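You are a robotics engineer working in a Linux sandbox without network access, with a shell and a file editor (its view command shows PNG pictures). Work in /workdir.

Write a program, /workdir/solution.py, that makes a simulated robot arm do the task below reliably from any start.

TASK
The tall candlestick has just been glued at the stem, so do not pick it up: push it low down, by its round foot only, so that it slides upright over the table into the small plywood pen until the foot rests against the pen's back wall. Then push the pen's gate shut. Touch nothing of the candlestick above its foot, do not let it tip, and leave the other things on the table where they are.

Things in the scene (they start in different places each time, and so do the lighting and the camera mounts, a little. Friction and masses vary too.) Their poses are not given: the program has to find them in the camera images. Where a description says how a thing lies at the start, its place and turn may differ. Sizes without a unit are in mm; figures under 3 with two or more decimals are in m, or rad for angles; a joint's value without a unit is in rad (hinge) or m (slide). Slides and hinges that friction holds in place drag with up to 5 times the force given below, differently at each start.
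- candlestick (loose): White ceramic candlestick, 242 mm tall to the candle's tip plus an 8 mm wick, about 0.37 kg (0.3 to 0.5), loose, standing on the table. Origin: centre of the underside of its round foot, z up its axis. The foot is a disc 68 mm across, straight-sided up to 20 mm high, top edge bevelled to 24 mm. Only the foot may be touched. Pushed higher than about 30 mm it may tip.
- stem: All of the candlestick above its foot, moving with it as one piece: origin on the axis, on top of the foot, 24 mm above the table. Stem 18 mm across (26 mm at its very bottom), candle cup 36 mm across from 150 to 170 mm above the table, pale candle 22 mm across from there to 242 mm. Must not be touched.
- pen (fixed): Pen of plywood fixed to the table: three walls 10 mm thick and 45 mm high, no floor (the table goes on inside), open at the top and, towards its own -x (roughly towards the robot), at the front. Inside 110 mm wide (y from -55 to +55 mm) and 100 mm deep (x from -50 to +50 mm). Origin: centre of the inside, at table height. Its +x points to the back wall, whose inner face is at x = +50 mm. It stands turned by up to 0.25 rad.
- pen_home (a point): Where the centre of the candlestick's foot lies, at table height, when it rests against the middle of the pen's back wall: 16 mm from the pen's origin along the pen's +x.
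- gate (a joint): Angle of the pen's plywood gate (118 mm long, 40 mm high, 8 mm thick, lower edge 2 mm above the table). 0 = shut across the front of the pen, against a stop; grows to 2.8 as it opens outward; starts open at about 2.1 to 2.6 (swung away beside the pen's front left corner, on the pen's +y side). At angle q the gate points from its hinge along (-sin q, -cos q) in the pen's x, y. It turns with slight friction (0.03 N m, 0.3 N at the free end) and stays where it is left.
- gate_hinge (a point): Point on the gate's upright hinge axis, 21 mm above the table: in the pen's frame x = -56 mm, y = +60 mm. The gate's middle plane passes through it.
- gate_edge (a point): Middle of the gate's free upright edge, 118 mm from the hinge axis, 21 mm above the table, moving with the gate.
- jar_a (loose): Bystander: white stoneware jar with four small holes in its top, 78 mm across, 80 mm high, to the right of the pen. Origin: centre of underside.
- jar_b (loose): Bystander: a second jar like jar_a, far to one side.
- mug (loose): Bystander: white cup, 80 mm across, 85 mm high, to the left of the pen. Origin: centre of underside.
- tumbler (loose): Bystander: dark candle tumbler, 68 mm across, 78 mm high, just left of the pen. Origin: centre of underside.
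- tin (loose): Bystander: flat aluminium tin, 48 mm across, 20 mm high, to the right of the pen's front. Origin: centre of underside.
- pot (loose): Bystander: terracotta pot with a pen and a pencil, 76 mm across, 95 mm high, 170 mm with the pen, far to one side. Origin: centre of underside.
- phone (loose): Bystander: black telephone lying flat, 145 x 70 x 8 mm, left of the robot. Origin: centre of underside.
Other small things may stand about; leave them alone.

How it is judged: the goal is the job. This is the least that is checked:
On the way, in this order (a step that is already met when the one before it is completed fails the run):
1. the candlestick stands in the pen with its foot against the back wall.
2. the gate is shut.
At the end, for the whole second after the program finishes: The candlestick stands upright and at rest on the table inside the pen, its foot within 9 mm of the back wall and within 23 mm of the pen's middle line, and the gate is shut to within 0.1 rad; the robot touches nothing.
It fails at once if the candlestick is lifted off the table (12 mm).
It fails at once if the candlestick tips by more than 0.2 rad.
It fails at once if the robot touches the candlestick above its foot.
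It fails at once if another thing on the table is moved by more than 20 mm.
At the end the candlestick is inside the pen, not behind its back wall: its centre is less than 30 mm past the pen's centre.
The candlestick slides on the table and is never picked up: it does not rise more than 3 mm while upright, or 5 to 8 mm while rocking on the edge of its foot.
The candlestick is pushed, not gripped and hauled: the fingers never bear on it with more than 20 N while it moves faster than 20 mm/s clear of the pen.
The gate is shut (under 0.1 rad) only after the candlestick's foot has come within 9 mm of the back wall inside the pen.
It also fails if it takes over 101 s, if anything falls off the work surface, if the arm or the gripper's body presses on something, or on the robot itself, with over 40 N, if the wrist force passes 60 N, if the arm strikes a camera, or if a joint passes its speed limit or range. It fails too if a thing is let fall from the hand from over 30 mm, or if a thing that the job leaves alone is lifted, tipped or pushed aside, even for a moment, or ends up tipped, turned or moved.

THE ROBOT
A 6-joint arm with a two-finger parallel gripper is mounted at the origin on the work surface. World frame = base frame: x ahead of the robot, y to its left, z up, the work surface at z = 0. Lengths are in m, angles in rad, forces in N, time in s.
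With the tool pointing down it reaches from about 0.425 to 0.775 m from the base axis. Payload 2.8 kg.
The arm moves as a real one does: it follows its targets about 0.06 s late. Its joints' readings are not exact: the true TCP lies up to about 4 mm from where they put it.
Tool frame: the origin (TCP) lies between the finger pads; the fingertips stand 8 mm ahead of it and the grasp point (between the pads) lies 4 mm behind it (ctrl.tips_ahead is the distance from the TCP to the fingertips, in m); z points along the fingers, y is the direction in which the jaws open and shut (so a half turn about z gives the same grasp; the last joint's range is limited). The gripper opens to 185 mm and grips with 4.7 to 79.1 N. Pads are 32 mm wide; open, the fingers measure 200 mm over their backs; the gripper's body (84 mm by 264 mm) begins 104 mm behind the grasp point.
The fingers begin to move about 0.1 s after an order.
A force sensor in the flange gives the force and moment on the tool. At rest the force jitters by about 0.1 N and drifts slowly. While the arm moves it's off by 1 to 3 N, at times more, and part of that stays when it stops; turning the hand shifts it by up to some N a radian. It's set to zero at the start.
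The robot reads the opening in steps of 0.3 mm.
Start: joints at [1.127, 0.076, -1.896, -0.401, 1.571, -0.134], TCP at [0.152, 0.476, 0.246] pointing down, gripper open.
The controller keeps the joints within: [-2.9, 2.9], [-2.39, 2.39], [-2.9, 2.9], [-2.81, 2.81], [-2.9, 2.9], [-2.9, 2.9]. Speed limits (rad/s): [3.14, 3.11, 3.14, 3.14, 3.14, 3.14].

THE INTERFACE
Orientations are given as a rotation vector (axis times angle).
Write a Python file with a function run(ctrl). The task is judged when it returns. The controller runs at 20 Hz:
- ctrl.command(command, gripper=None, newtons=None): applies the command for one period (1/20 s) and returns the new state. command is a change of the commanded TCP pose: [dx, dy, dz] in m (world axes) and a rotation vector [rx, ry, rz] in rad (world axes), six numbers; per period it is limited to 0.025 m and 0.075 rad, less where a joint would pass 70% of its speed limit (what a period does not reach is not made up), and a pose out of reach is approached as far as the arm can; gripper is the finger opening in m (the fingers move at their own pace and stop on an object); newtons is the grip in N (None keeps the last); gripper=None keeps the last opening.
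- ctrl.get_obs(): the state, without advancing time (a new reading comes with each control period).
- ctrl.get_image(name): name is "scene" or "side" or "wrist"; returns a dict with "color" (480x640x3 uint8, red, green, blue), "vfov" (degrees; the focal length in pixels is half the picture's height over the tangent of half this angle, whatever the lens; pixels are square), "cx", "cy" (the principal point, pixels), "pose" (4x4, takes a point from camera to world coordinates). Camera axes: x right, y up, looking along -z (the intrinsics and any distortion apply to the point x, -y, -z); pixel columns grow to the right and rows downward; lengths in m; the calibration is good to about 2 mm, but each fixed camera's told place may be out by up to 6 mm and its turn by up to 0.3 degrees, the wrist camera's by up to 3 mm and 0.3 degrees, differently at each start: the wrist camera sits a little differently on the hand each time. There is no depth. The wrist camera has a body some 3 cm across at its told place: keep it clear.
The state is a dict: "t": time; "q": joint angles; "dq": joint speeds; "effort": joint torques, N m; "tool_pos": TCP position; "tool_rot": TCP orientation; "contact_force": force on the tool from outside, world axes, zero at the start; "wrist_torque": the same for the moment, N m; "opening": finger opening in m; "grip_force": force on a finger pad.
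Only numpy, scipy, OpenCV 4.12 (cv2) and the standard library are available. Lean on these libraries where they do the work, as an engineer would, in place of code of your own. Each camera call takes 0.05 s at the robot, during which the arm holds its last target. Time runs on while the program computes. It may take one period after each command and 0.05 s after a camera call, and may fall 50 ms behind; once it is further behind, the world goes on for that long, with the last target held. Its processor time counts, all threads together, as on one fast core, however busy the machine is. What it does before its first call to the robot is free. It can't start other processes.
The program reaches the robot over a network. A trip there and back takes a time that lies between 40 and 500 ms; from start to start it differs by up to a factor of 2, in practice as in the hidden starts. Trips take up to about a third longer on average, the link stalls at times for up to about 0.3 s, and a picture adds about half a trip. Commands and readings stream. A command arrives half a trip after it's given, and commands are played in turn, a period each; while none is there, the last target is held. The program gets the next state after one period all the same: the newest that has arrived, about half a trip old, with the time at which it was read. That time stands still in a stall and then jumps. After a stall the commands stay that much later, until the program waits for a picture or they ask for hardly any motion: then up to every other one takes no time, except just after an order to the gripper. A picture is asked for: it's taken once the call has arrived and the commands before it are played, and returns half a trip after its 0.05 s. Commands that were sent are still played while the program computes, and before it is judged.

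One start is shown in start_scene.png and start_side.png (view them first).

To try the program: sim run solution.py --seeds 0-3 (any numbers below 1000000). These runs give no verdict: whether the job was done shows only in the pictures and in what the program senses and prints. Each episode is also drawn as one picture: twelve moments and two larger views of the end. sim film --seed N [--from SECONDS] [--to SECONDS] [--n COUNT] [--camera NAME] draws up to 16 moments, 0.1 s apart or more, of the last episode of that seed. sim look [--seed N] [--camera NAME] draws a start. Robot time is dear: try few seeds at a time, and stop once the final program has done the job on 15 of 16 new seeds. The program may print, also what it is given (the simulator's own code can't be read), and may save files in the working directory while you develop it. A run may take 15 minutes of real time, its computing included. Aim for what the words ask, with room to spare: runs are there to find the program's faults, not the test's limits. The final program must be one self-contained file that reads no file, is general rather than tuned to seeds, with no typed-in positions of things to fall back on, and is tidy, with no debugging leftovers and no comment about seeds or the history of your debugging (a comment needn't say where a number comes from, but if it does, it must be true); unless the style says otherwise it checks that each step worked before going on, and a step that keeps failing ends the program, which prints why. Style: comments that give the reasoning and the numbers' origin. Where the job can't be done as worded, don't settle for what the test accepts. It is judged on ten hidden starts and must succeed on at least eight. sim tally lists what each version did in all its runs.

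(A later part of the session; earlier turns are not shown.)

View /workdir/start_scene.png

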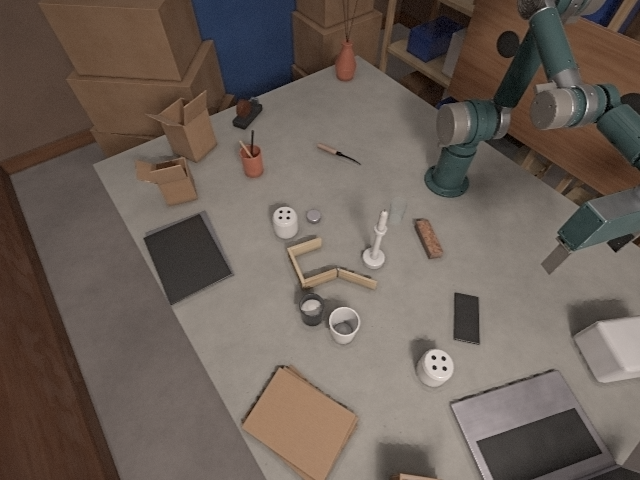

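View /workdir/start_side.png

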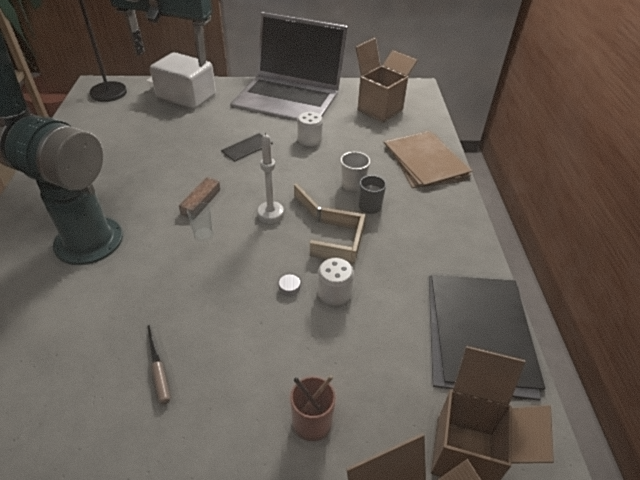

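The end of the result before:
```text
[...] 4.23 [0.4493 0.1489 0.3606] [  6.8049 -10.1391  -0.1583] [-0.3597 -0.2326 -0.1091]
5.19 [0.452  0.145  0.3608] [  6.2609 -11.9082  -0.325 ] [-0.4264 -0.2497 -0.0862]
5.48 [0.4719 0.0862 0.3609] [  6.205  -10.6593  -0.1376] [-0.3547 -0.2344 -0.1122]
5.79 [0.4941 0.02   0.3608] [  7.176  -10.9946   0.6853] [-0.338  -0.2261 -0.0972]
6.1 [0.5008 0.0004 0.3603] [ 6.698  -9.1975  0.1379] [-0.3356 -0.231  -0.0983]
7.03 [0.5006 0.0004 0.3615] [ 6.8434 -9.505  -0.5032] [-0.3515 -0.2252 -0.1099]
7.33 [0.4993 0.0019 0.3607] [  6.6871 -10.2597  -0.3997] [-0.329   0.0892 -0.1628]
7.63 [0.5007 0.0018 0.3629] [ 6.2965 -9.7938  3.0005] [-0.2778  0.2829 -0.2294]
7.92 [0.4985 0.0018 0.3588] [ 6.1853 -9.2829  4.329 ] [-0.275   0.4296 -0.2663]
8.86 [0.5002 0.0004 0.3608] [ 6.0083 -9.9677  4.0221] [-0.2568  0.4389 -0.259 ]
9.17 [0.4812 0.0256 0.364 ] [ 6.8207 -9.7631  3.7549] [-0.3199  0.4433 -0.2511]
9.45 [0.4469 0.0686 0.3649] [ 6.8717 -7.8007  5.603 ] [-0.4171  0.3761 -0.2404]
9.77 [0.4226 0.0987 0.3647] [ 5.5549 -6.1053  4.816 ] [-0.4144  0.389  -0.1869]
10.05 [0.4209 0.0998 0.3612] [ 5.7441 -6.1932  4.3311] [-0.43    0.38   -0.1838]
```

```bash
cd /workdir; cat > probe2.py <<'E'
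import numpy as np, pickle, os
from scipy.spatial.transform import Rotation as R
def run(ctrl):
    o=ctrl.get_obs()
    D=[]
    def snap(ns):
        d={n:ctrl.get_image(n) for n in ns}
        d['obs']=ctrl.get_obs(); D.append(d)
    snap(('scene','side'))
    P=[np.array(o['tool_pos']),R.from_rotvec(o['tool_rot'])]
    def go(p,r,v=0.016,w=0.05,g=None,s=8):
        dp=np.array(p)-P[0]; dr=(r*P[1].inv()).as_rotvec()
        n=int(max(np.linalg.norm(dp)/v,np.linalg.norm(dr)/w))+1
        for i in range(n): ctrl.command(np.r_[dp,dr]/n,g)
        for i in range(s): ctrl.command(np.zeros(6),g)
        P[0]=np.array(p);P[1]=r
    def ori(y,t): return R.from_euler('ZY',[y,-t])*R.from_rotvec([np.pi,0,0])
    go([0.3,0.42,0.34],P[1],s=0)
    go([0.56,-0.04,0.33],ori(0,0.3)); snap(('wrist',))
    k=0
    while os.path.exists(f'data/s{k}.pkl'): k+=1
    pickle.dump(D,open(f'data/s{k}.pkl','wb')); print(k, D[0]['side']['cx'])
E
sim run probe2.py --seeds 1-10 | grep -v drawn
python3 -c "
import cv2,numpy as np,pickle,glob
I=[pickle.load(open(f,'rb'))[1]['wrist']['color'][...,::-1] for f in sorted(glob.glob('data/s*.pkl'))]
print(len(I)); I+= [I[0]*0]*(12-len(I))
cv2.imwrite('m1.png',np.vstack([np.hstack(I[i:i+3]) for i in range(0,12,3)]))"
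```

View /workdir/m1.png

```text
seed 1: ran (4.69 s)
  peaks (forces smoothed over 0.04 s; joint_speed as a share of its limit): {'wrist_N': 4.88, 'joint_speed': 0.23}
  printed:
    2 315.4988504127301
seed 2: ran (4.68 s)
  peaks (forces smoothed over 0.04 s; joint_speed as a share of its limit): {'wrist_N': 4.87, 'joint_speed': 0.23}
  printed:
    1 315.4988504127301
seed 3: ran (4.8 s)
  peaks (forces smoothed over 0.04 s; joint_speed as a share of its limit): {'wrist_N': 4.87, 'joint_speed': 0.23}
  printed:
    0 315.4988504127301
seed 4: ran (4.66 s)
  peaks (forces smoothed over 0.04 s; joint_speed as a share of its limit): {'wrist_N': 4.87, 'joint_speed': 0.23}
  printed:
    3 315.4988504127301
seed 5: ran (5.08 s)
  peaks (forces smoothed over 0.04 s; joint_speed as a share of its limit): {'wrist_N': 5.0, 'joint_speed': 0.23}
  printed:
    4 315.4988504127301
seed 6: ran (4.61 s)
  peaks (forces smoothed over 0.04 s; joint_speed as a share of its limit): {'wrist_N': 5.18, 'joint_speed': 0.22}
  printed:
    5 315.4988504127301
seed 7: ran (4.7 s)
  peaks (forces smoothed over 0.04 s; joint_speed as a share of its limit): {'wrist_N': 5.02, 'joint_speed': 0.23}
  printed:
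    6 315.4988504127301
seed 8: ran (4.63 s)
  peaks (forces smoothed over 0.04 s; joint_speed as a share of its limit): {'wrist_N': 4.88, 'joint_speed': 0.23}
  printed:
    7 315.4988504127301
seed 9: ran (4.75 s)
  peaks (forces smoothed over 0.04 s; joint_speed as a share of its limit): {'wrist_N': 4.88, 'joint_speed': 0.23}
  printed:
    9 315.4988504127301
seed 10: ran (4.61 s)
  peaks (forces smoothed over 0.04 s; joint_speed as a share of its limit): {'wrist_N': 5.36, 'joint_speed': 0.22}
  printed:
    8 315.4988504127301
10 run
10
```

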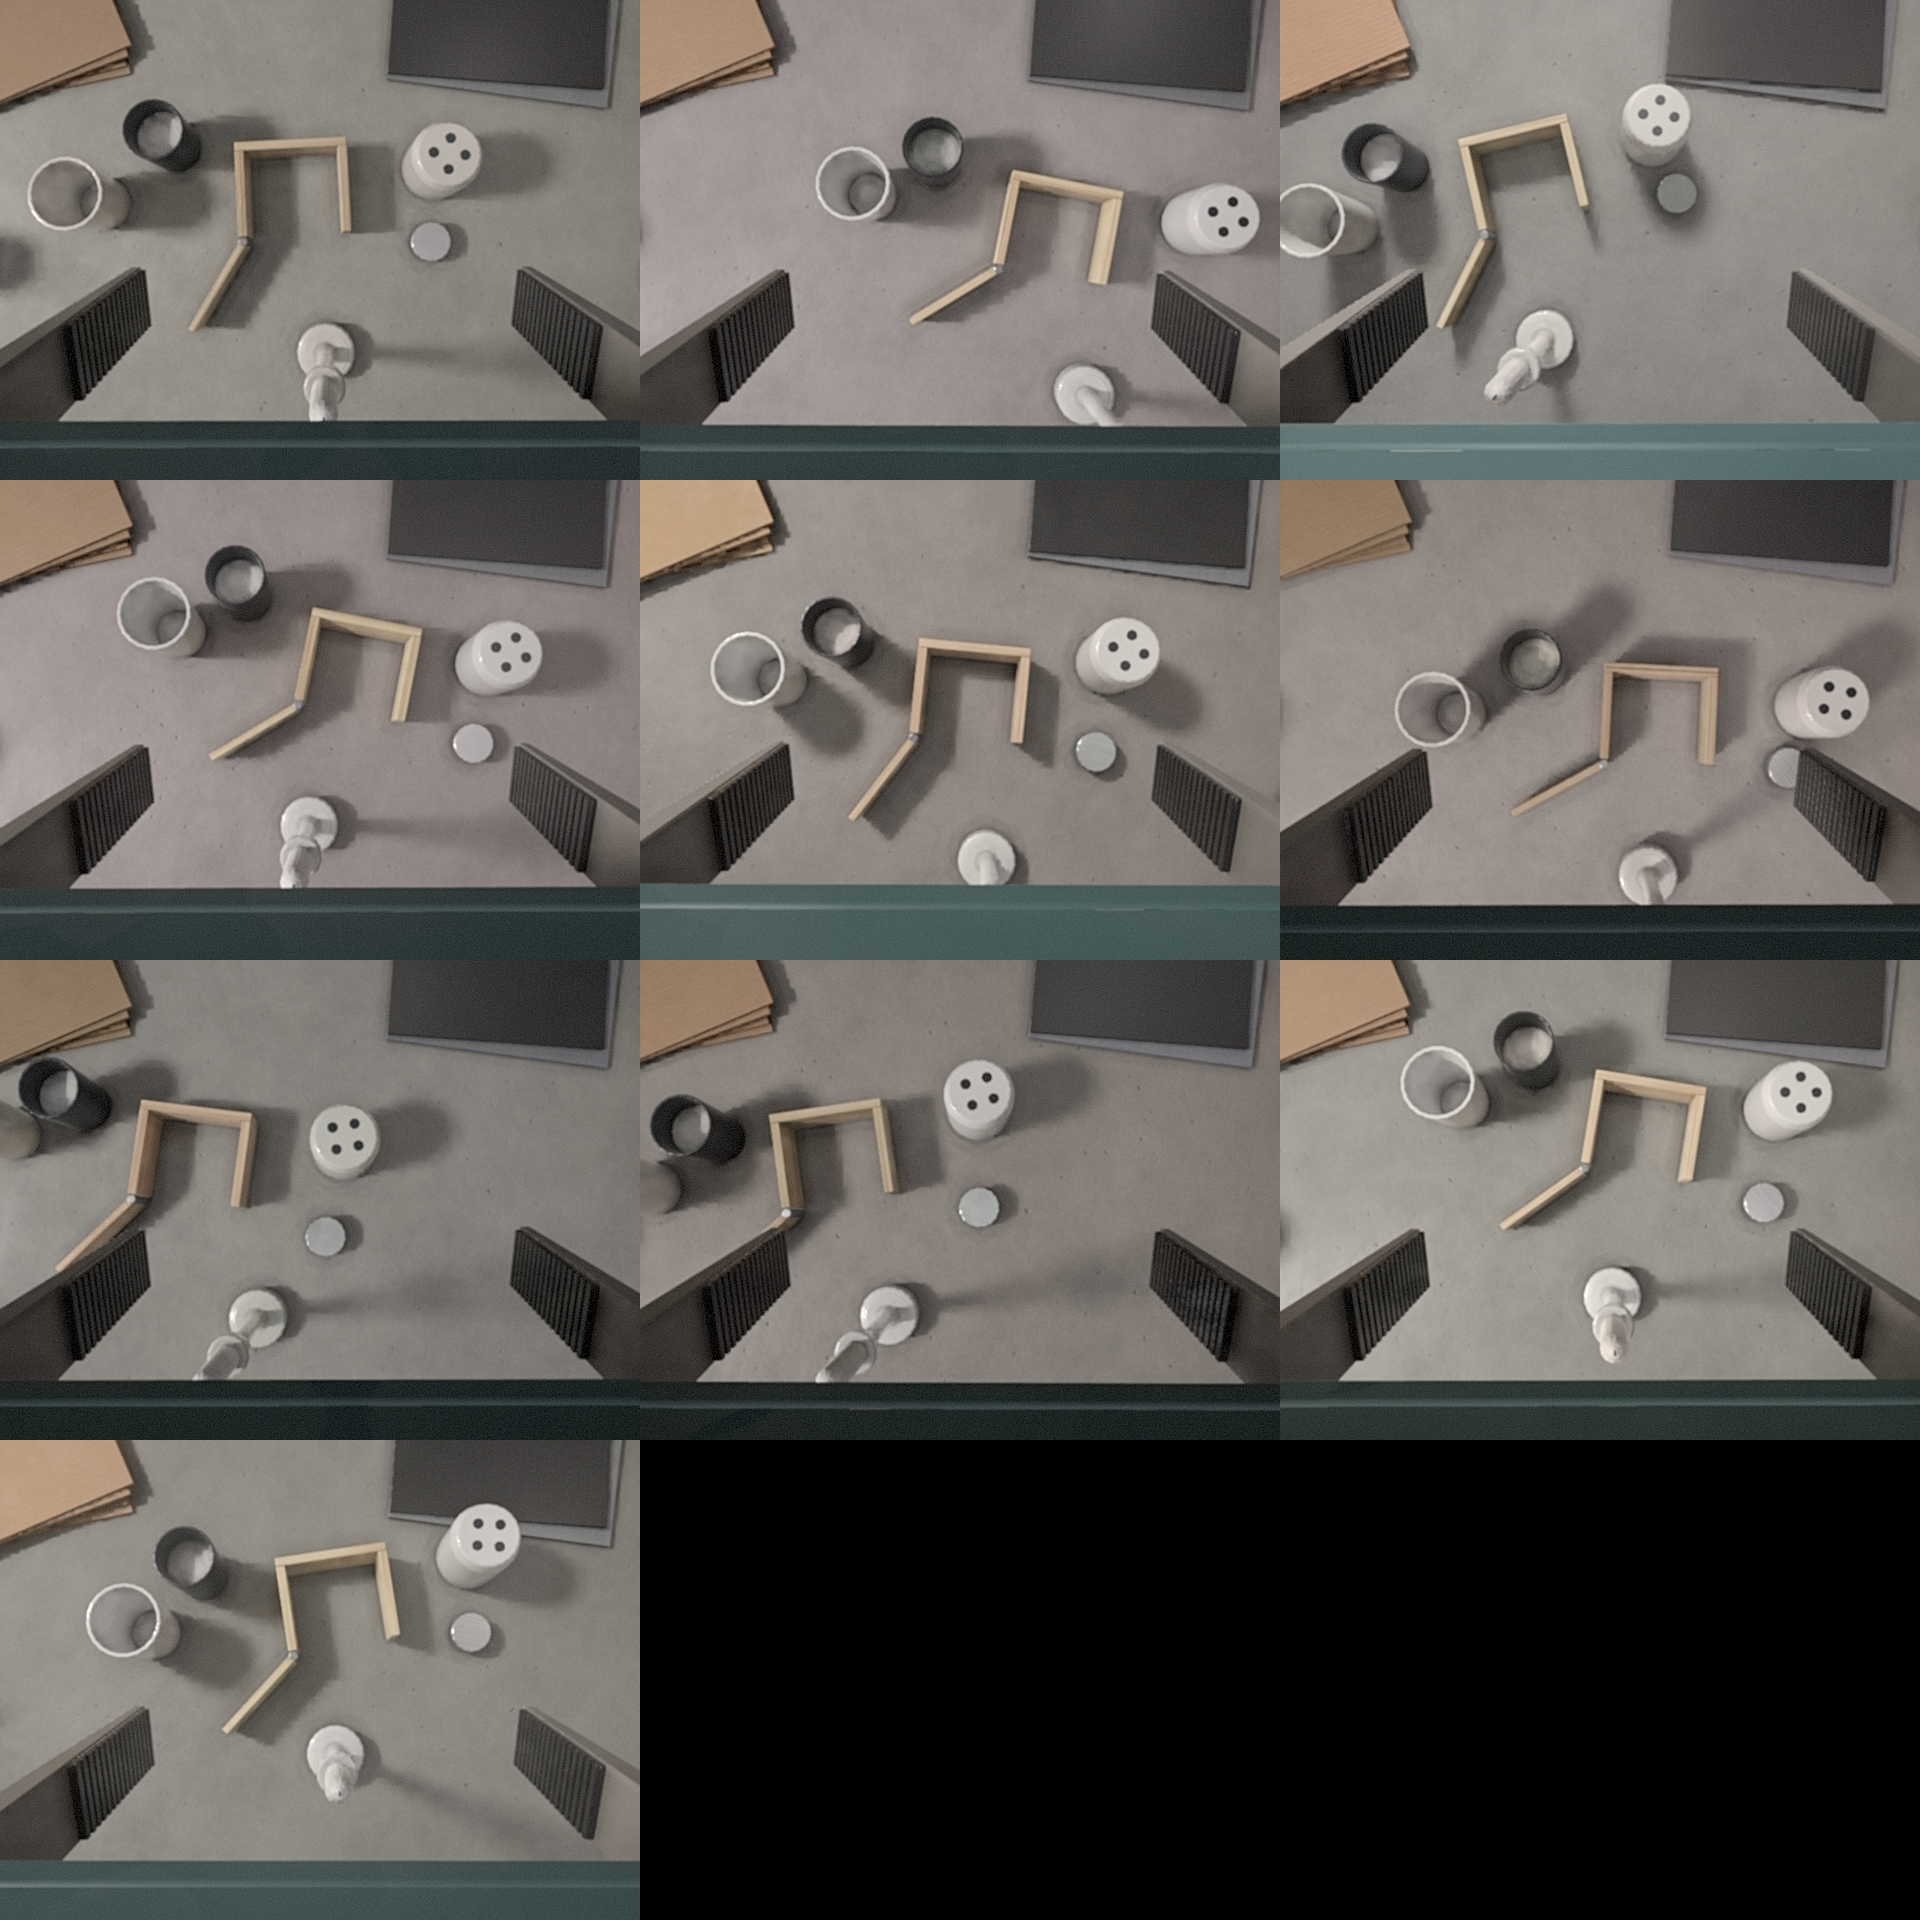

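```bash
cd /workdir; cat > perc.py <<'E'
import cv2
import numpy as np
from scipy.ndimage import map_coordinates
from scipy.optimize import minimize

FOOT_R, FOOT_H = 0.034, 0.020
# (radius, from height, to height) of the stem and of the candle
SHAFTS = ((0.009, 0.045, 0.140), (0.011, 0.178, 0.236))
WALL_H = 0.045
# (x from, x to, y from, y to) of the three walls, in the pen's frame
WALLS = ((0.050, 0.060, -0.065, 0.065), (-0.050, 0.050, 0.055, 0.065), (-0.050, 0.050, -0.065, -0.055))
HINGE = np.array([-0.056, 0.060])
GATE_LENGTH, GATE_THICK, GATE_Z = 0.118, 0.008, (0.002, 0.042)


def unit(angle):
    return np.stack([np.cos(angle), np.sin(angle)], axis=-1)


def at_height(xy, z):
    xy = np.asarray(xy, float)
    return np.concatenate([xy, np.broadcast_to(z, xy.shape[:-1])[..., None]], axis=-1)


class Pen:
    def __init__(self, x, y, yaw):
        self.origin, self.yaw = np.array([x, y]), yaw
        self.axes = np.array([unit(yaw), unit(yaw + np.pi / 2)])

    def world(self, xy):
        return self.origin + np.asarray(xy) @ self.axes

    def local(self, xy):
        return (np.asarray(xy) - self.origin) @ self.axes.T


def gate_point(angle, along, off=0.0):
    """Pen-frame point `along` the gate from its hinge and `off` its middle plane, on the outer side."""
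    s, c = np.sin(angle), np.cos(angle)
    return HINGE + along * np.array([-s, -c]) + off * np.array([-c, s])


class View:
    def __init__(self, image):
        self.rgb = image["color"].astype(np.float32)
        self.pose = np.asarray(image["pose"])
        self.focal = self.rgb.shape[0] / 2 / np.tan(np.radians(image["vfov"]) / 2)
        self.centre = np.array([image["cx"], image["cy"]])
        grey = cv2.GaussianBlur(np.log(self.rgb.mean(axis=2) + 10), (0, 0), 0.8)
        self.gradient = [cv2.Sobel(grey, cv2.CV_32F, *d, scale=1 / 8) for d in ((1, 0), (0, 1))]
        smooth = cv2.GaussianBlur(self.rgb, (0, 0), 0.7)
        warmth = ((smooth[..., 0] + smooth[..., 1]) / 2 - smooth[..., 2]) / (smooth.mean(axis=2) + 10)
        self.warmth=warmth
        table = np.median(warmth[120:360, 160:480])
        self.wood = np.clip((warmth - table - 0.05) / 0.10, 0, 1)

    def project(self, points):
        p = (points - self.pose[:3, 3]) @ self.pose[:3, :3]
        return self.centre + self.focal * p[..., :2] * [1, -1] / -p[..., 2:]

    def sample(self, picture, pixels):
        return map_coordinates(picture, [pixels[..., 1], pixels[..., 0]], order=1)

    def edge(self, points, outward):
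        pixels = self.project(points)
        normal = self.project(points + 0.001 * outward) - pixels
        normal /= np.linalg.norm(normal, axis=-1, keepdims=True)
        return -sum(self.sample(g, pixels) * normal[..., i] for i, g in enumerate(self.gradient))


def grid(centre, half, step):
    half = np.broadcast_to(half, 2)
    axes = [c + np.arange(-h, h + step / 2, step) for c, h in zip(centre, half)]
    return np.stack(np.meshgrid(*axes, indexing="ij"), axis=-1)


def rim_score(view, xy):
    out = unit(np.linspace(0, 2 * np.pi, 32, endpoint=False))
    edge = view.edge(at_height(xy[..., None, :] + FOOT_R * out, FOOT_H), at_height(out, 0.0))
    return np.tanh(edge / 0.08).mean(axis=-1)


def shaft_score(view, xy):
    sight = xy - view.pose[:2, 3]
    across = unit(np.arctan2(sight[..., 1], sight[..., 0]) + np.pi / 2)[..., None, :]
    radii, heights = np.array([(side * r, z) for r, z0, z1 in SHAFTS for z in np.linspace(z0, z1, 6) for side in (-1, 1)]).T
    edge = view.edge(at_height(xy[..., None, :] + radii[:, None] * across, heights),
                     at_height(np.sign(radii)[:, None] * across, 0.0))
    return np.tanh(np.abs(edge) / 0.05).mean(axis=-1)


def best_on(cells, score):
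    index = np.unravel_index(np.argmax(score), score.shape)
    return cells[index], score[index]


def spot_candlestick(views):
    cells = grid((0.55, 0.0), (0.25, 0.35), 0.004)
    maps = [cv2.dilate(rim_score(v, cells) + shaft_score(v, cells), np.ones((3, 3))) for v in views]
    s=np.mean(maps, axis=0)/2
    b=best_on(cells, s)
    return b+(s[np.linalg.norm(cells-b[0],axis=-1)>0.04].max(),)


def find_foot(view, guess, radius=0.024):
    for half, step in ((radius, 0.0015), (0.002, 0.0004)):
        cells = grid(guess, half, step)
        guess, score = best_on(cells, rim_score(view, cells))
    return guess, score


def wall_outlines(pen):
    return [(pen.world([(x0, y0), (x1, y0), (x1, y1), (x0, y1)]), (0.0, WALL_H)) for x0, x1, y0, y1 in WALLS]


def gate_outline(pen, angle):
    corners = [gate_point(angle, a, o) for a in (0.006, GATE_LENGTH) for o in (-GATE_THICK / 2, GATE_THICK / 2)]
    return [(pen.world(corners), GATE_Z)]


def wood_match(view, prisms):
    """Mean of (wood - 1/2) over silhouette"""
    hulls = [view.project(np.vstack([at_height(xy, z) for z in heights])) for xy, heights in prisms]
    low = np.floor(np.vstack(hulls).min(axis=0)).astype(int) - 1
    size = np.ceil(np.vstack(hulls).max(axis=0)).astype(int) + 2 - low
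    fine = np.zeros(4 * size[::-1], np.uint8)
    for hull in hulls:
        cv2.fillConvexPoly(fine, cv2.convexHull(np.round(((hull - low) * 4 + 1.5) * 16).astype(np.int32)), 255, shift=4)
    cover = cv2.resize(fine, tuple(size), interpolation=cv2.INTER_AREA) / 255
    wood = cv2.getRectSubPix(view.wood, tuple(size), tuple(low + (size - 1) / 2))
    return (cover * (wood - 0.5)).sum(), (cover * wood).sum() / cover.sum()


def spot_pen(view, centre, half):
    step = 0.002
    cells = grid(centre, half, step)
    plan = view.sample(view.wood, view.project(at_height(cells, WALL_H - 0.005)))
    patch = grid((0, 0), 0.1, step)
    best = (-1, None)
    for yaw in np.arange(-0.6, 0.61, 0.05):
        x, y = np.moveaxis(Pen(0, 0, yaw).local(patch), -1, 0)
        template = np.any([(x0 <= x) & (x <= x1) & (y0 <= y) & (y <= y1) for x0, x1, y0, y1 in WALLS], axis=0)
        match = cv2.matchTemplate(plan, template.astype(np.float32), cv2.TM_CCOEFF_NORMED)
        xy, score = best_on(cells[len(patch) // 2:, len(patch) // 2:], match)
        if score > best[0]:
            best = (score, Pen(*xy, yaw))
    return best[1], best[0]


def fit_pen(view, guess):
    start = np.r_[guess.origin, guess.yaw]
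    simplex = start + np.vstack([np.zeros(3), np.diag([0.005, 0.005, 0.05])])
    fit = minimize(lambda p: -wood_match(view, wall_outlines(Pen(*p)))[0], start, method="Nelder-Mead",
                   options={"initial_simplex": simplex, "xatol": 2e-4, "fatol": 1.0})
    pen = Pen(*fit.x)
    return pen, wood_match(view, wall_outlines(pen))[1]


def find_gate(view, pen):
    angles = np.arange(-0.1, 2.85, 0.01)
    scores = np.array([wood_match(view, gate_outline(pen, a)) for a in angles])
    best = np.argmax(scores[:, 0])
    return angles[best], scores[best, 1]
E
cat > t1.py <<'E'
from perc import *
import pickle,glob,time
np.set_printoptions(precision=4,suppress=True)
O=[]
for f in sorted(glob.glob('data/s*.pkl')):
    D=pickle.load(open(f,'rb')); t=time.process_time()
    sc,si,w=View(D[0]['scene']),View(D[0]['side']),View(D[1]['wrist'])
    c,s,s2=spot_candlestick([sc,si]); t1=time.process_time()
    p0,ps=spot_pen(sc,c+[.15,0],0.3)
    p1,q1=fit_pen(sc,p0); p2,q2=fit_pen(si,p0); p,q=fit_pen(w,p0)
    ft,fs=find_foot(w,c); g=find_gate(w,p)
    print(f,c,'%.2f %.2f'%(s,s2),ft,'%.2f'%fs,'pen %.2f'%ps,np.r_[p.origin,p.yaw,q],np.r_[p1.origin-p.origin,p1.yaw-p.yaw,q1],np.r_[p2.origin-p.origin,p2.yaw-p.yaw,q2],'\n   gate',np.array(g),np.array(find_gate(sc,p1)),'local',p.local(ft),'r %.3f'%np.linalg.norm(ft),'t %.2f %.2f'%(t1-t,time.process_time()-t1))
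    im=cv2.resize(D[1]['wrist']['color'][...,::-1],None,fx=2,fy=2)
    for xy,h in wall_outlines(p)+gate_outline(p,g[0]):
        cv2.polylines(im,[cv2.convexHull((w.project(at_height(xy,h[1]))*2+.5).astype(np.int32))],True,(0,0,255))
    for u in w.project(at_height(ft+FOOT_R*unit(np.arange(0,6.3,.2)),.02)): cv2.circle(im,tuple((u*2+.5).astype(int)),1,(0,0,255))
    u=int(w.project(at_height(p.origin,0))[0]*2); u=max(u,300)
    O.append(im[200:860,u-300:u+180])
cv2.imwrite('m1.png',np.vstack([np.hstack(O[:5]),np.hstack(O[5:10])]))
E
python3 t1.py
```

View /workdir/m1.png

```text
data/s0.pkl [ 0.472 -0.038] 0.85 0.46 [ 0.4739 -0.0357] 0.76 pen 0.55 [0.6625 0.0004 0.0563 0.8331] [ 0.0042 -0.0038 -0.0439  0.7538] [ 0.0006 -0.0083  0.0095  0.7477] 
   gate [2.17   0.7277] [2.12   0.7333] local [-0.1903 -0.0254] r 0.475 t 3.55 0.70
data/s1.pkl [ 0.424 -0.17 ] 0.85 0.51 [ 0.4225 -0.1767] 0.80 pen 1.00 [ 0.4974 -0.059   0.553   0.2492] [-0.0724 -0.2684 -1.0598  0.    ] [-0.2835  0.2512 -2.4803  0.3367] 
   gate [2.15 0.  ] [0.13 0.  ] local [-0.1256 -0.0608] r 0.458 t 1.75 1.07
data/s2.pkl [0.492 0.034] 0.87 0.40 [0.4886 0.0366] 0.79 pen 0.61 [0.6791 0.0585 0.2336 0.8329] [ 0.0028 -0.0021  0.0031  0.8256] [ 0.0031 -0.0072  0.0473  0.8194] 
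   gate [2.24   0.8616] [2.29  0.793] local [-0.1904  0.0228] r 0.490 t 1.96 0.75
data/s3.pkl [ 0.472 -0.018] 0.89 0.44 [ 0.481  -0.0157] 0.72 pen 0.48 [ 0.6657 -0.0743 -0.1989  0.9005] [ 0.0001 -0.0065 -0.0224  0.8696] [ 0.0002 -0.0039 -0.0021  0.6983] 
   gate [2.4    0.7448] [2.37   0.7551] local [-0.1926  0.021 ] r 0.481 t 1.77 0.72
data/s4.pkl [ 0.432 -0.062] 0.85 0.42 [ 0.4414 -0.0601] 0.84 pen 1.00 [ 0.516  -0.0048 -0.9306  0.0987] [-0.1138 -0.242   0.3598  0.    ] [-0.3035  0.193  -0.1688  0.4829] 
   gate [1.82   0.0032] [0.15 0.  ] local [-0.0002 -0.0928] r 0.445 t 2.25 0.87
data/s5.pkl [ 0.424 -0.082] 0.78 0.43 [ 0.4199 -0.0846] 0.91 pen 1.00 [ 0.6018 -0.1006 -1.605   0.5717] [ 0.1009 -0.1915  1.4042  0.    ] [-0.0041 -0.1094  1.4383  0.3238] 
   gate [0.13   0.8397] [2.84   0.3982] local [-0.0098 -0.1823] r 0.428 t 1.59 0.90
data/s6.pkl [0.46  0.042] 0.82 0.45 [0.4664 0.0446] 0.80 pen 0.58 [ 0.6555  0.12   -0.1165  0.8986] [ 0.001  -0.0027 -0.0281  0.8195] [ 0.0027  0.0016 -0.0172  0.6795] 
   gate [2.25  0.783] [2.24  0.771] local [-0.179  -0.0968] r 0.469 t 2.26 0.52
data/s7.pkl [0.472 0.05 ] 0.84 0.40 [0.4686 0.0556] 0.90 pen 0.61 [0.6523 0.1182 0.1549 0.8095] [ 0.0113 -0.0062 -0.016   0.6031] [ 0.0046 -0.0056 -0.0229  0.5856] 
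   gate [2.62   0.3326] [2.55   0.6934] local [-0.1912 -0.0335] r 0.472 t 2.00 0.67
data/s8.pkl [ 0.488 -0.042] 0.87 0.44 [ 0.491  -0.0431] 0.75 pen 0.51 [ 0.6859 -0.0805 -0.1492  0.7869] [ 0.0082  0.0013 -0.0143  0.7769] [ 0.0047  0.0053 -0.0247  0.6332] 
   gate [2.4    0.6978] [2.36   0.7225] local [-0.1983  0.008 ] r 0.493 t 1.75 0.73
data/s9.pkl [ 0.512 -0.042] 0.86 0.42 [ 0.518  -0.0472] 0.73 pen 0.47 [ 0.697  -0.0516  0.1597  0.8144] [-0.0065  0.0092  0.0525  0.8722] [-0.0079 -0.      0.0145  0.6918] 
   gate [2.5    0.6887] [2.57   0.8022] local [-0.176   0.0328] r 0.520 t 2.13 0.67
```

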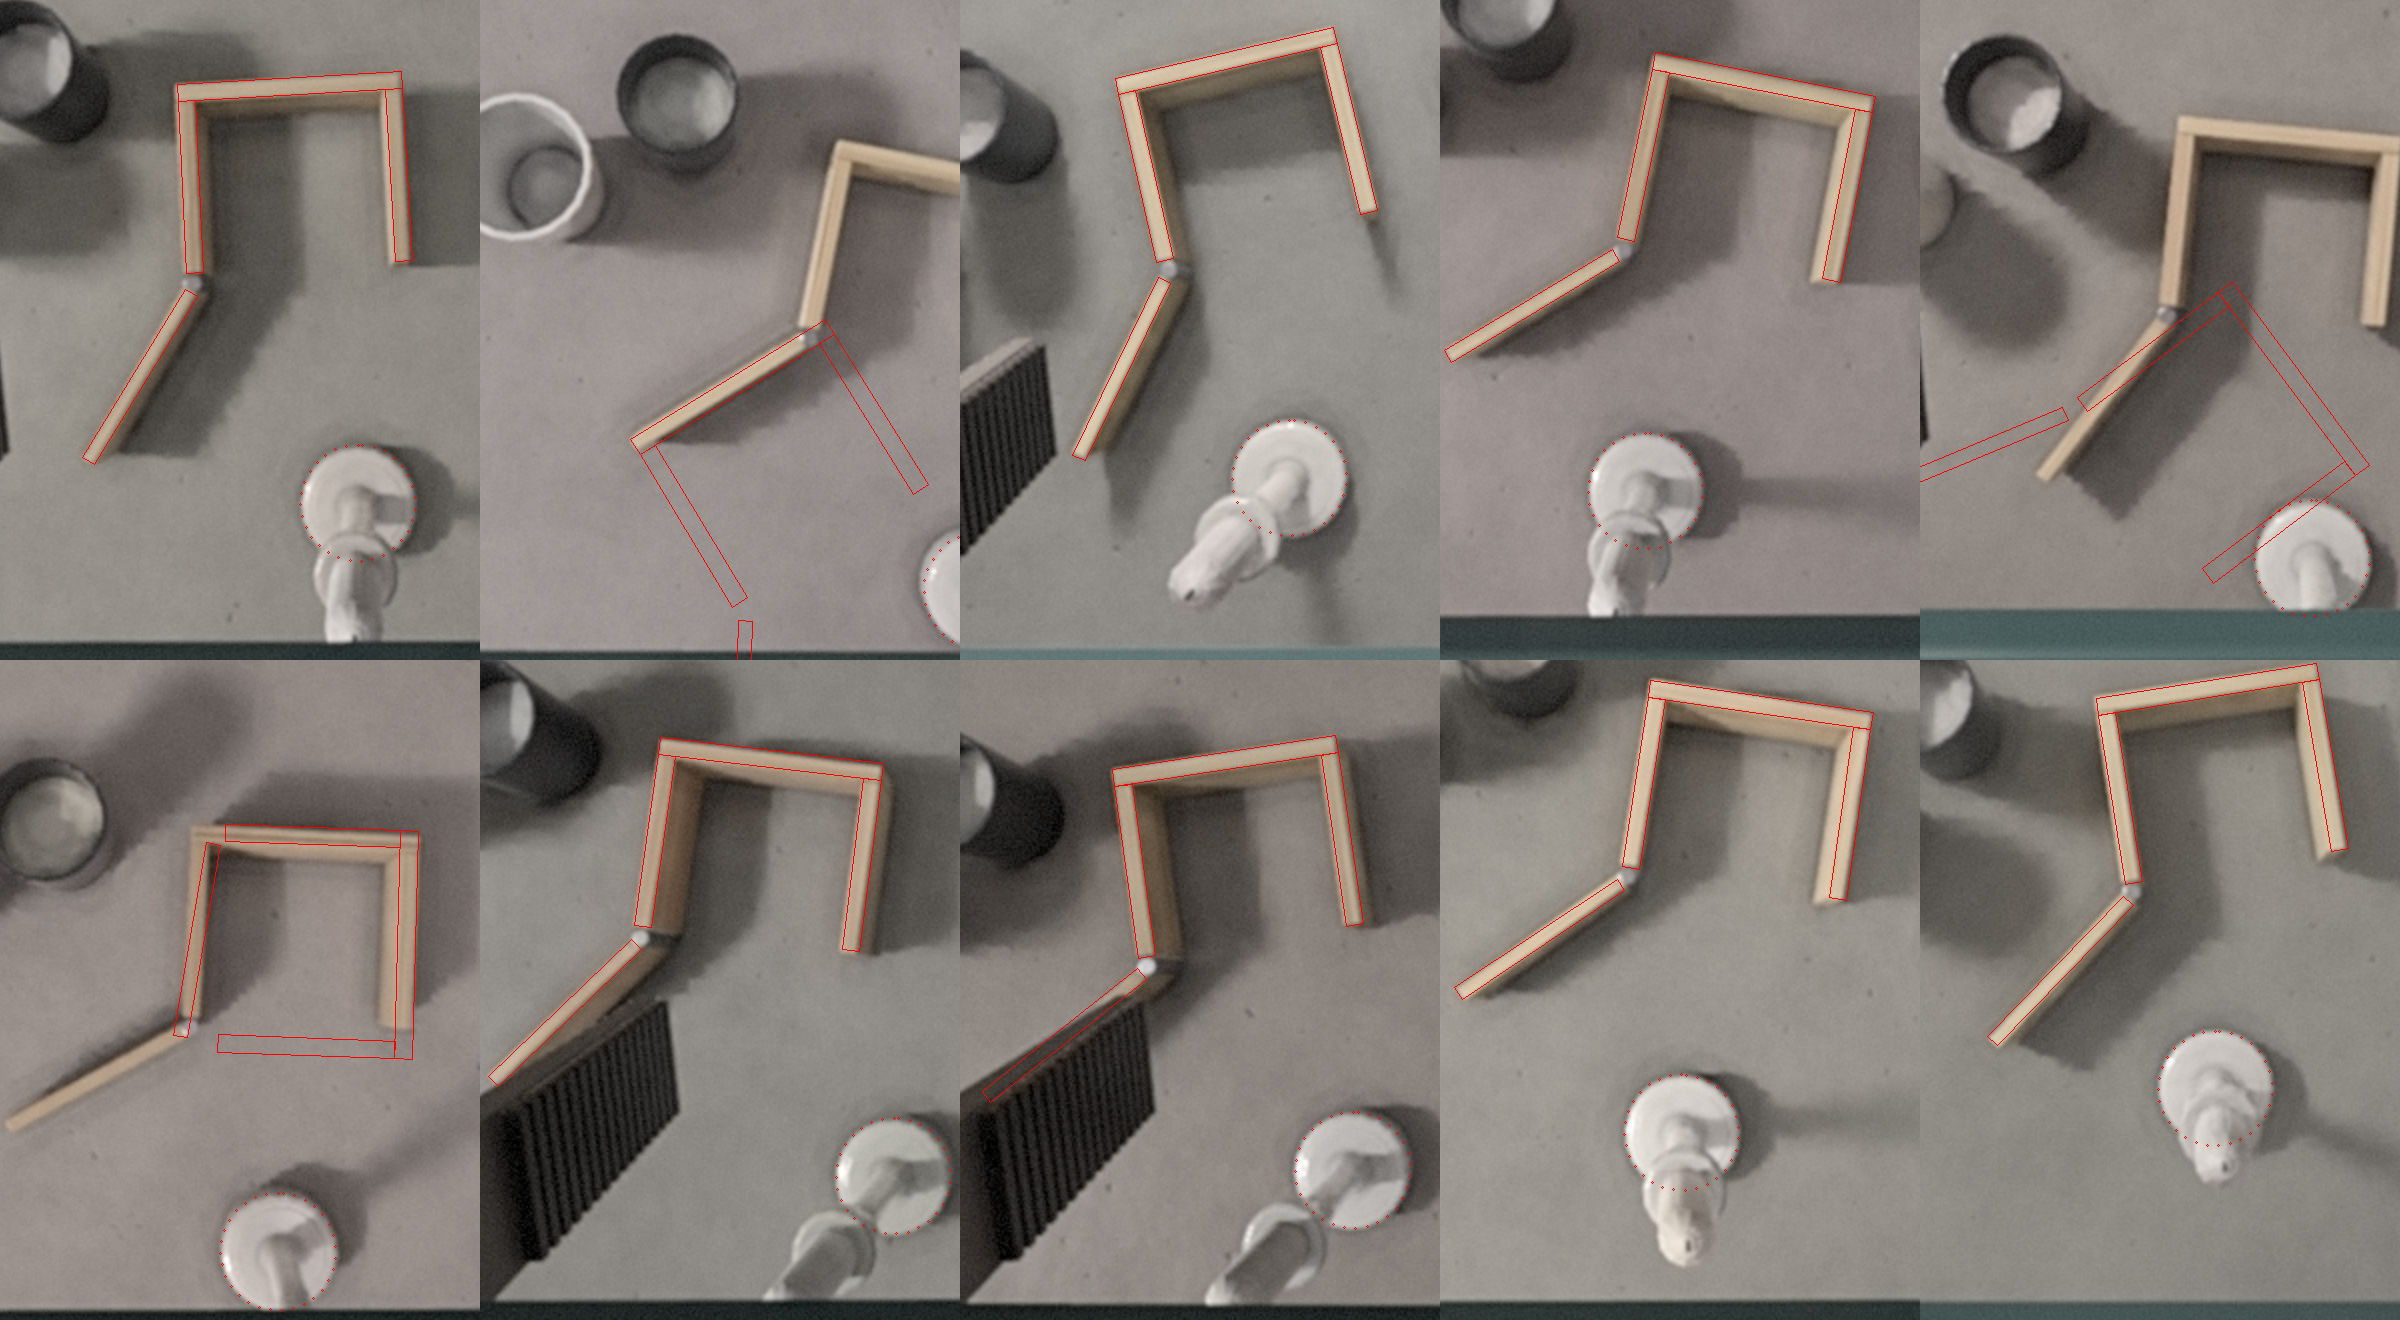

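```bash
cd /workdir; cat > probe3.py <<'E'
import numpy as np, pickle, os
from scipy.spatial.transform import Rotation as R
np.set_printoptions(precision=3,suppress=True,linewidth=200)
def run(ctrl):
    o=ctrl.get_obs()
    D=[]
    def snap(ns=('scene','side','wrist')):
        d={n:ctrl.get_image(n) for n in ns}
        d['obs']=ctrl.get_obs(); D.append(d)
    P=[np.array(o['tool_pos']),R.from_rotvec(o['tool_rot'])]
    def go(p,r,v=0.016,w=0.05,g=None,s=8):
        dp=np.array(p)-P[0]; dr=(r*P[1].inv()).as_rotvec()
        n=int(max(np.linalg.norm(dp)/v,np.linalg.norm(dr)/w))+1
        for i in range(n): o=ctrl.command(np.r_[dp,dr]/n,g)
        for i in range(s): o=ctrl.command(np.zeros(6),g)
        P[0]=np.array(p);P[1]=r
        return o
    def ori(y,t): return R.from_euler('ZY',[y,-t])*R.from_rotvec([np.pi,0,0])
    a=-0.5; u=np.array([np.cos(a),np.sin(a),0]); Z=np.array([0,0,1])
    go([0.3,0.42,0.34],P[1],s=0)
    go([0.52,-0.04,0.34],ori(0,0.3),s=0)
    go(.5*u+.34*Z,ori(a,0.38),g=.04,s=0)
    go(.5*u+.1*Z,ori(a,0.38),v=.01,s=0)
    go(.5*u+.022*Z,ori(a,0.38),v=.004)
    for r in np.arange(.49,.345,-.01):
        o=go(r*u+.022*Z,ori(a,0.38),v=.0015,s=8)
        e=o['tool_pos']-P[0]
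        print(round(r,3),e*1000,o['q'],o['effort'],o['contact_force'])
        if round(r*100)%3==0: snap()
        if np.linalg.norm(e)>.004: break
    snap()
    pickle.dump(D,open(f'data/p3.pkl','wb'))
E
sim run probe3.py --seeds 9
python3 -c "
import cv2,numpy as np,pickle
D=pickle.load(open('data/p3.pkl','rb'))
cv2.imwrite('m1.png',np.vstack([np.hstack([d[n]['color'][...,::-1] for n in ('scene','side','wrist')]) for d in D[-4:]]))"
```

View /workdir/m1.png

```text
seed 9: stopped at 9.86 s: the arm or the gripper's body pressed on something with over 40 N (9.86 s)
  peaks (forces smoothed over 0.04 s; joint_speed as a share of its limit): {'wrist_N': 4.96, 'joint_speed': 0.36}
  printed:
    0.49 [0.528 1.209 0.749] [-0.669  1.063 -2.576 -2.446  1.633 -0.159] [ -4.852 -19.68   -4.923  -8.428   0.818  -0.703] [-4.856 -2.57  -0.39 ]
    0.48 [-0.419  0.795  0.059] [-0.676  1.091 -2.612 -2.507  1.636 -0.163] [ -4.387 -23.54   -4.388  -8.38    0.933  -0.707] [-5.304 -2.776 -0.244]
    0.47 [-0.025  0.629  0.468] [-0.681  1.122 -2.647 -2.574  1.638 -0.168] [ -4.703 -21.475  -6.106  -8.434   0.96   -0.683] [-5.398 -2.466 -0.46 ]
    0.46 [-0.472  0.876 -0.087] [-0.686  1.16  -2.683 -2.646  1.639 -0.173] [ -4.36  -25.635  -5.907  -8.373   0.914  -0.707] [-5.21  -2.451  0.05 ]
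seed 9 drawn, picture: /workdir/pics/film_12_9.png
1 run
Traceback (most recent call last):
  File "<string>", line 3, in <module>
    D=pickle.load(open('data/p3.pkl','rb'))
                  ~~~~^^^^^^^^^^^^^^^^^^^^
FileNotFoundError: [Errno 2] No such file or directory: 'data/p3.pkl'
```

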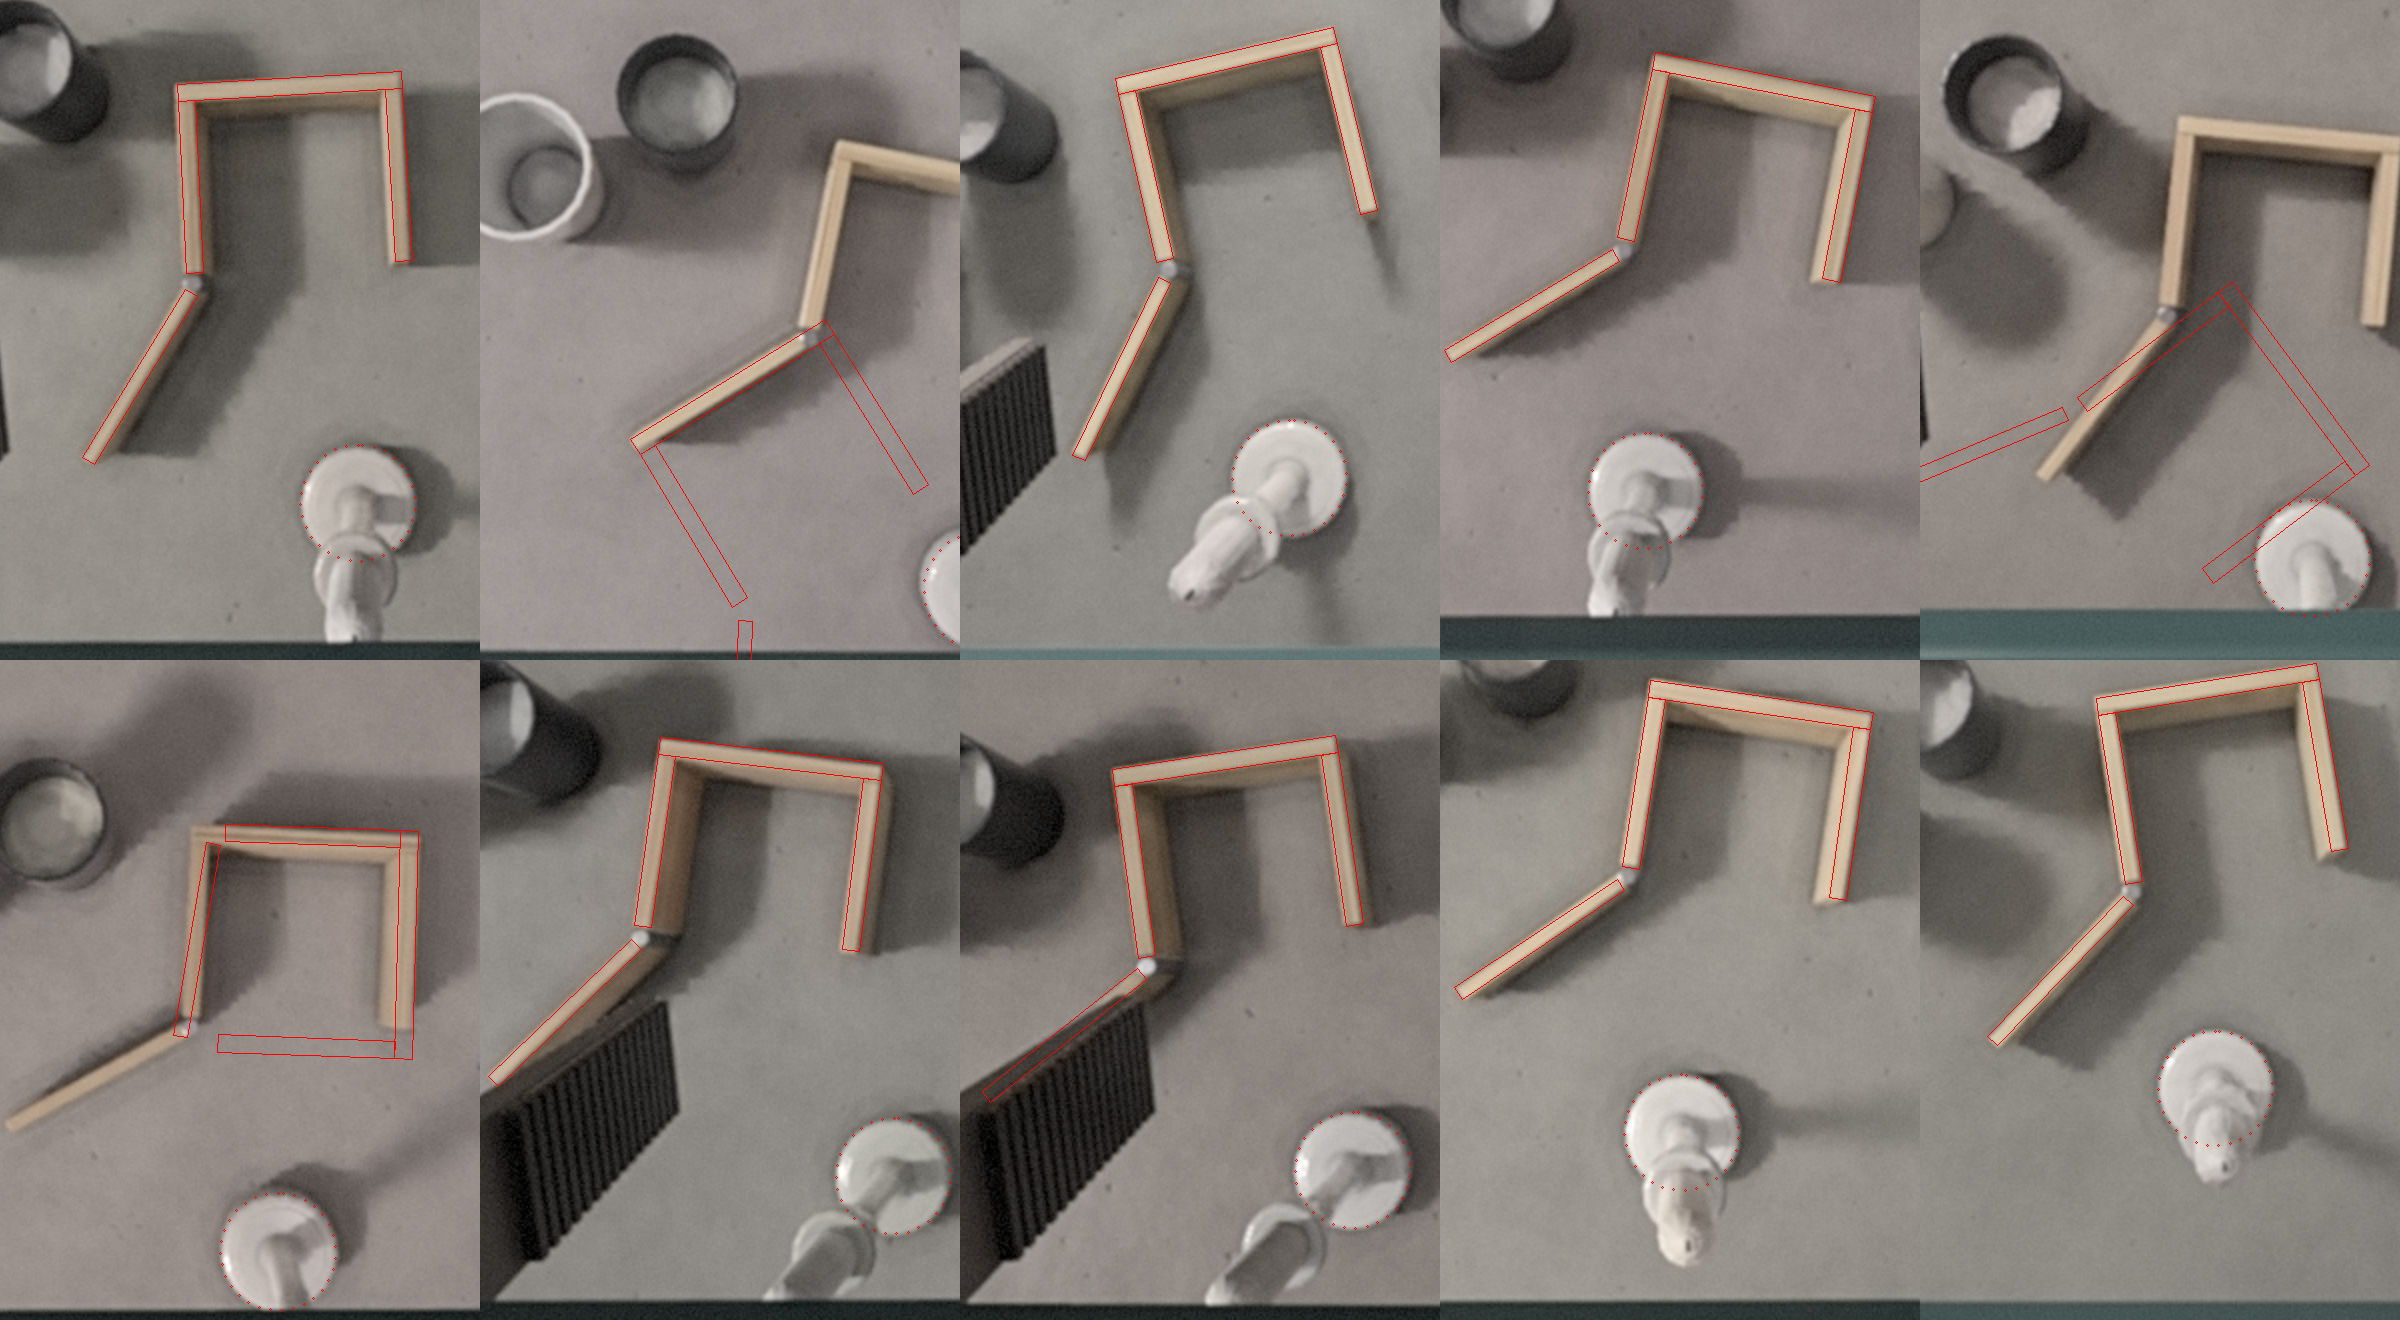

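View /workdir/pics/film_12_9.png

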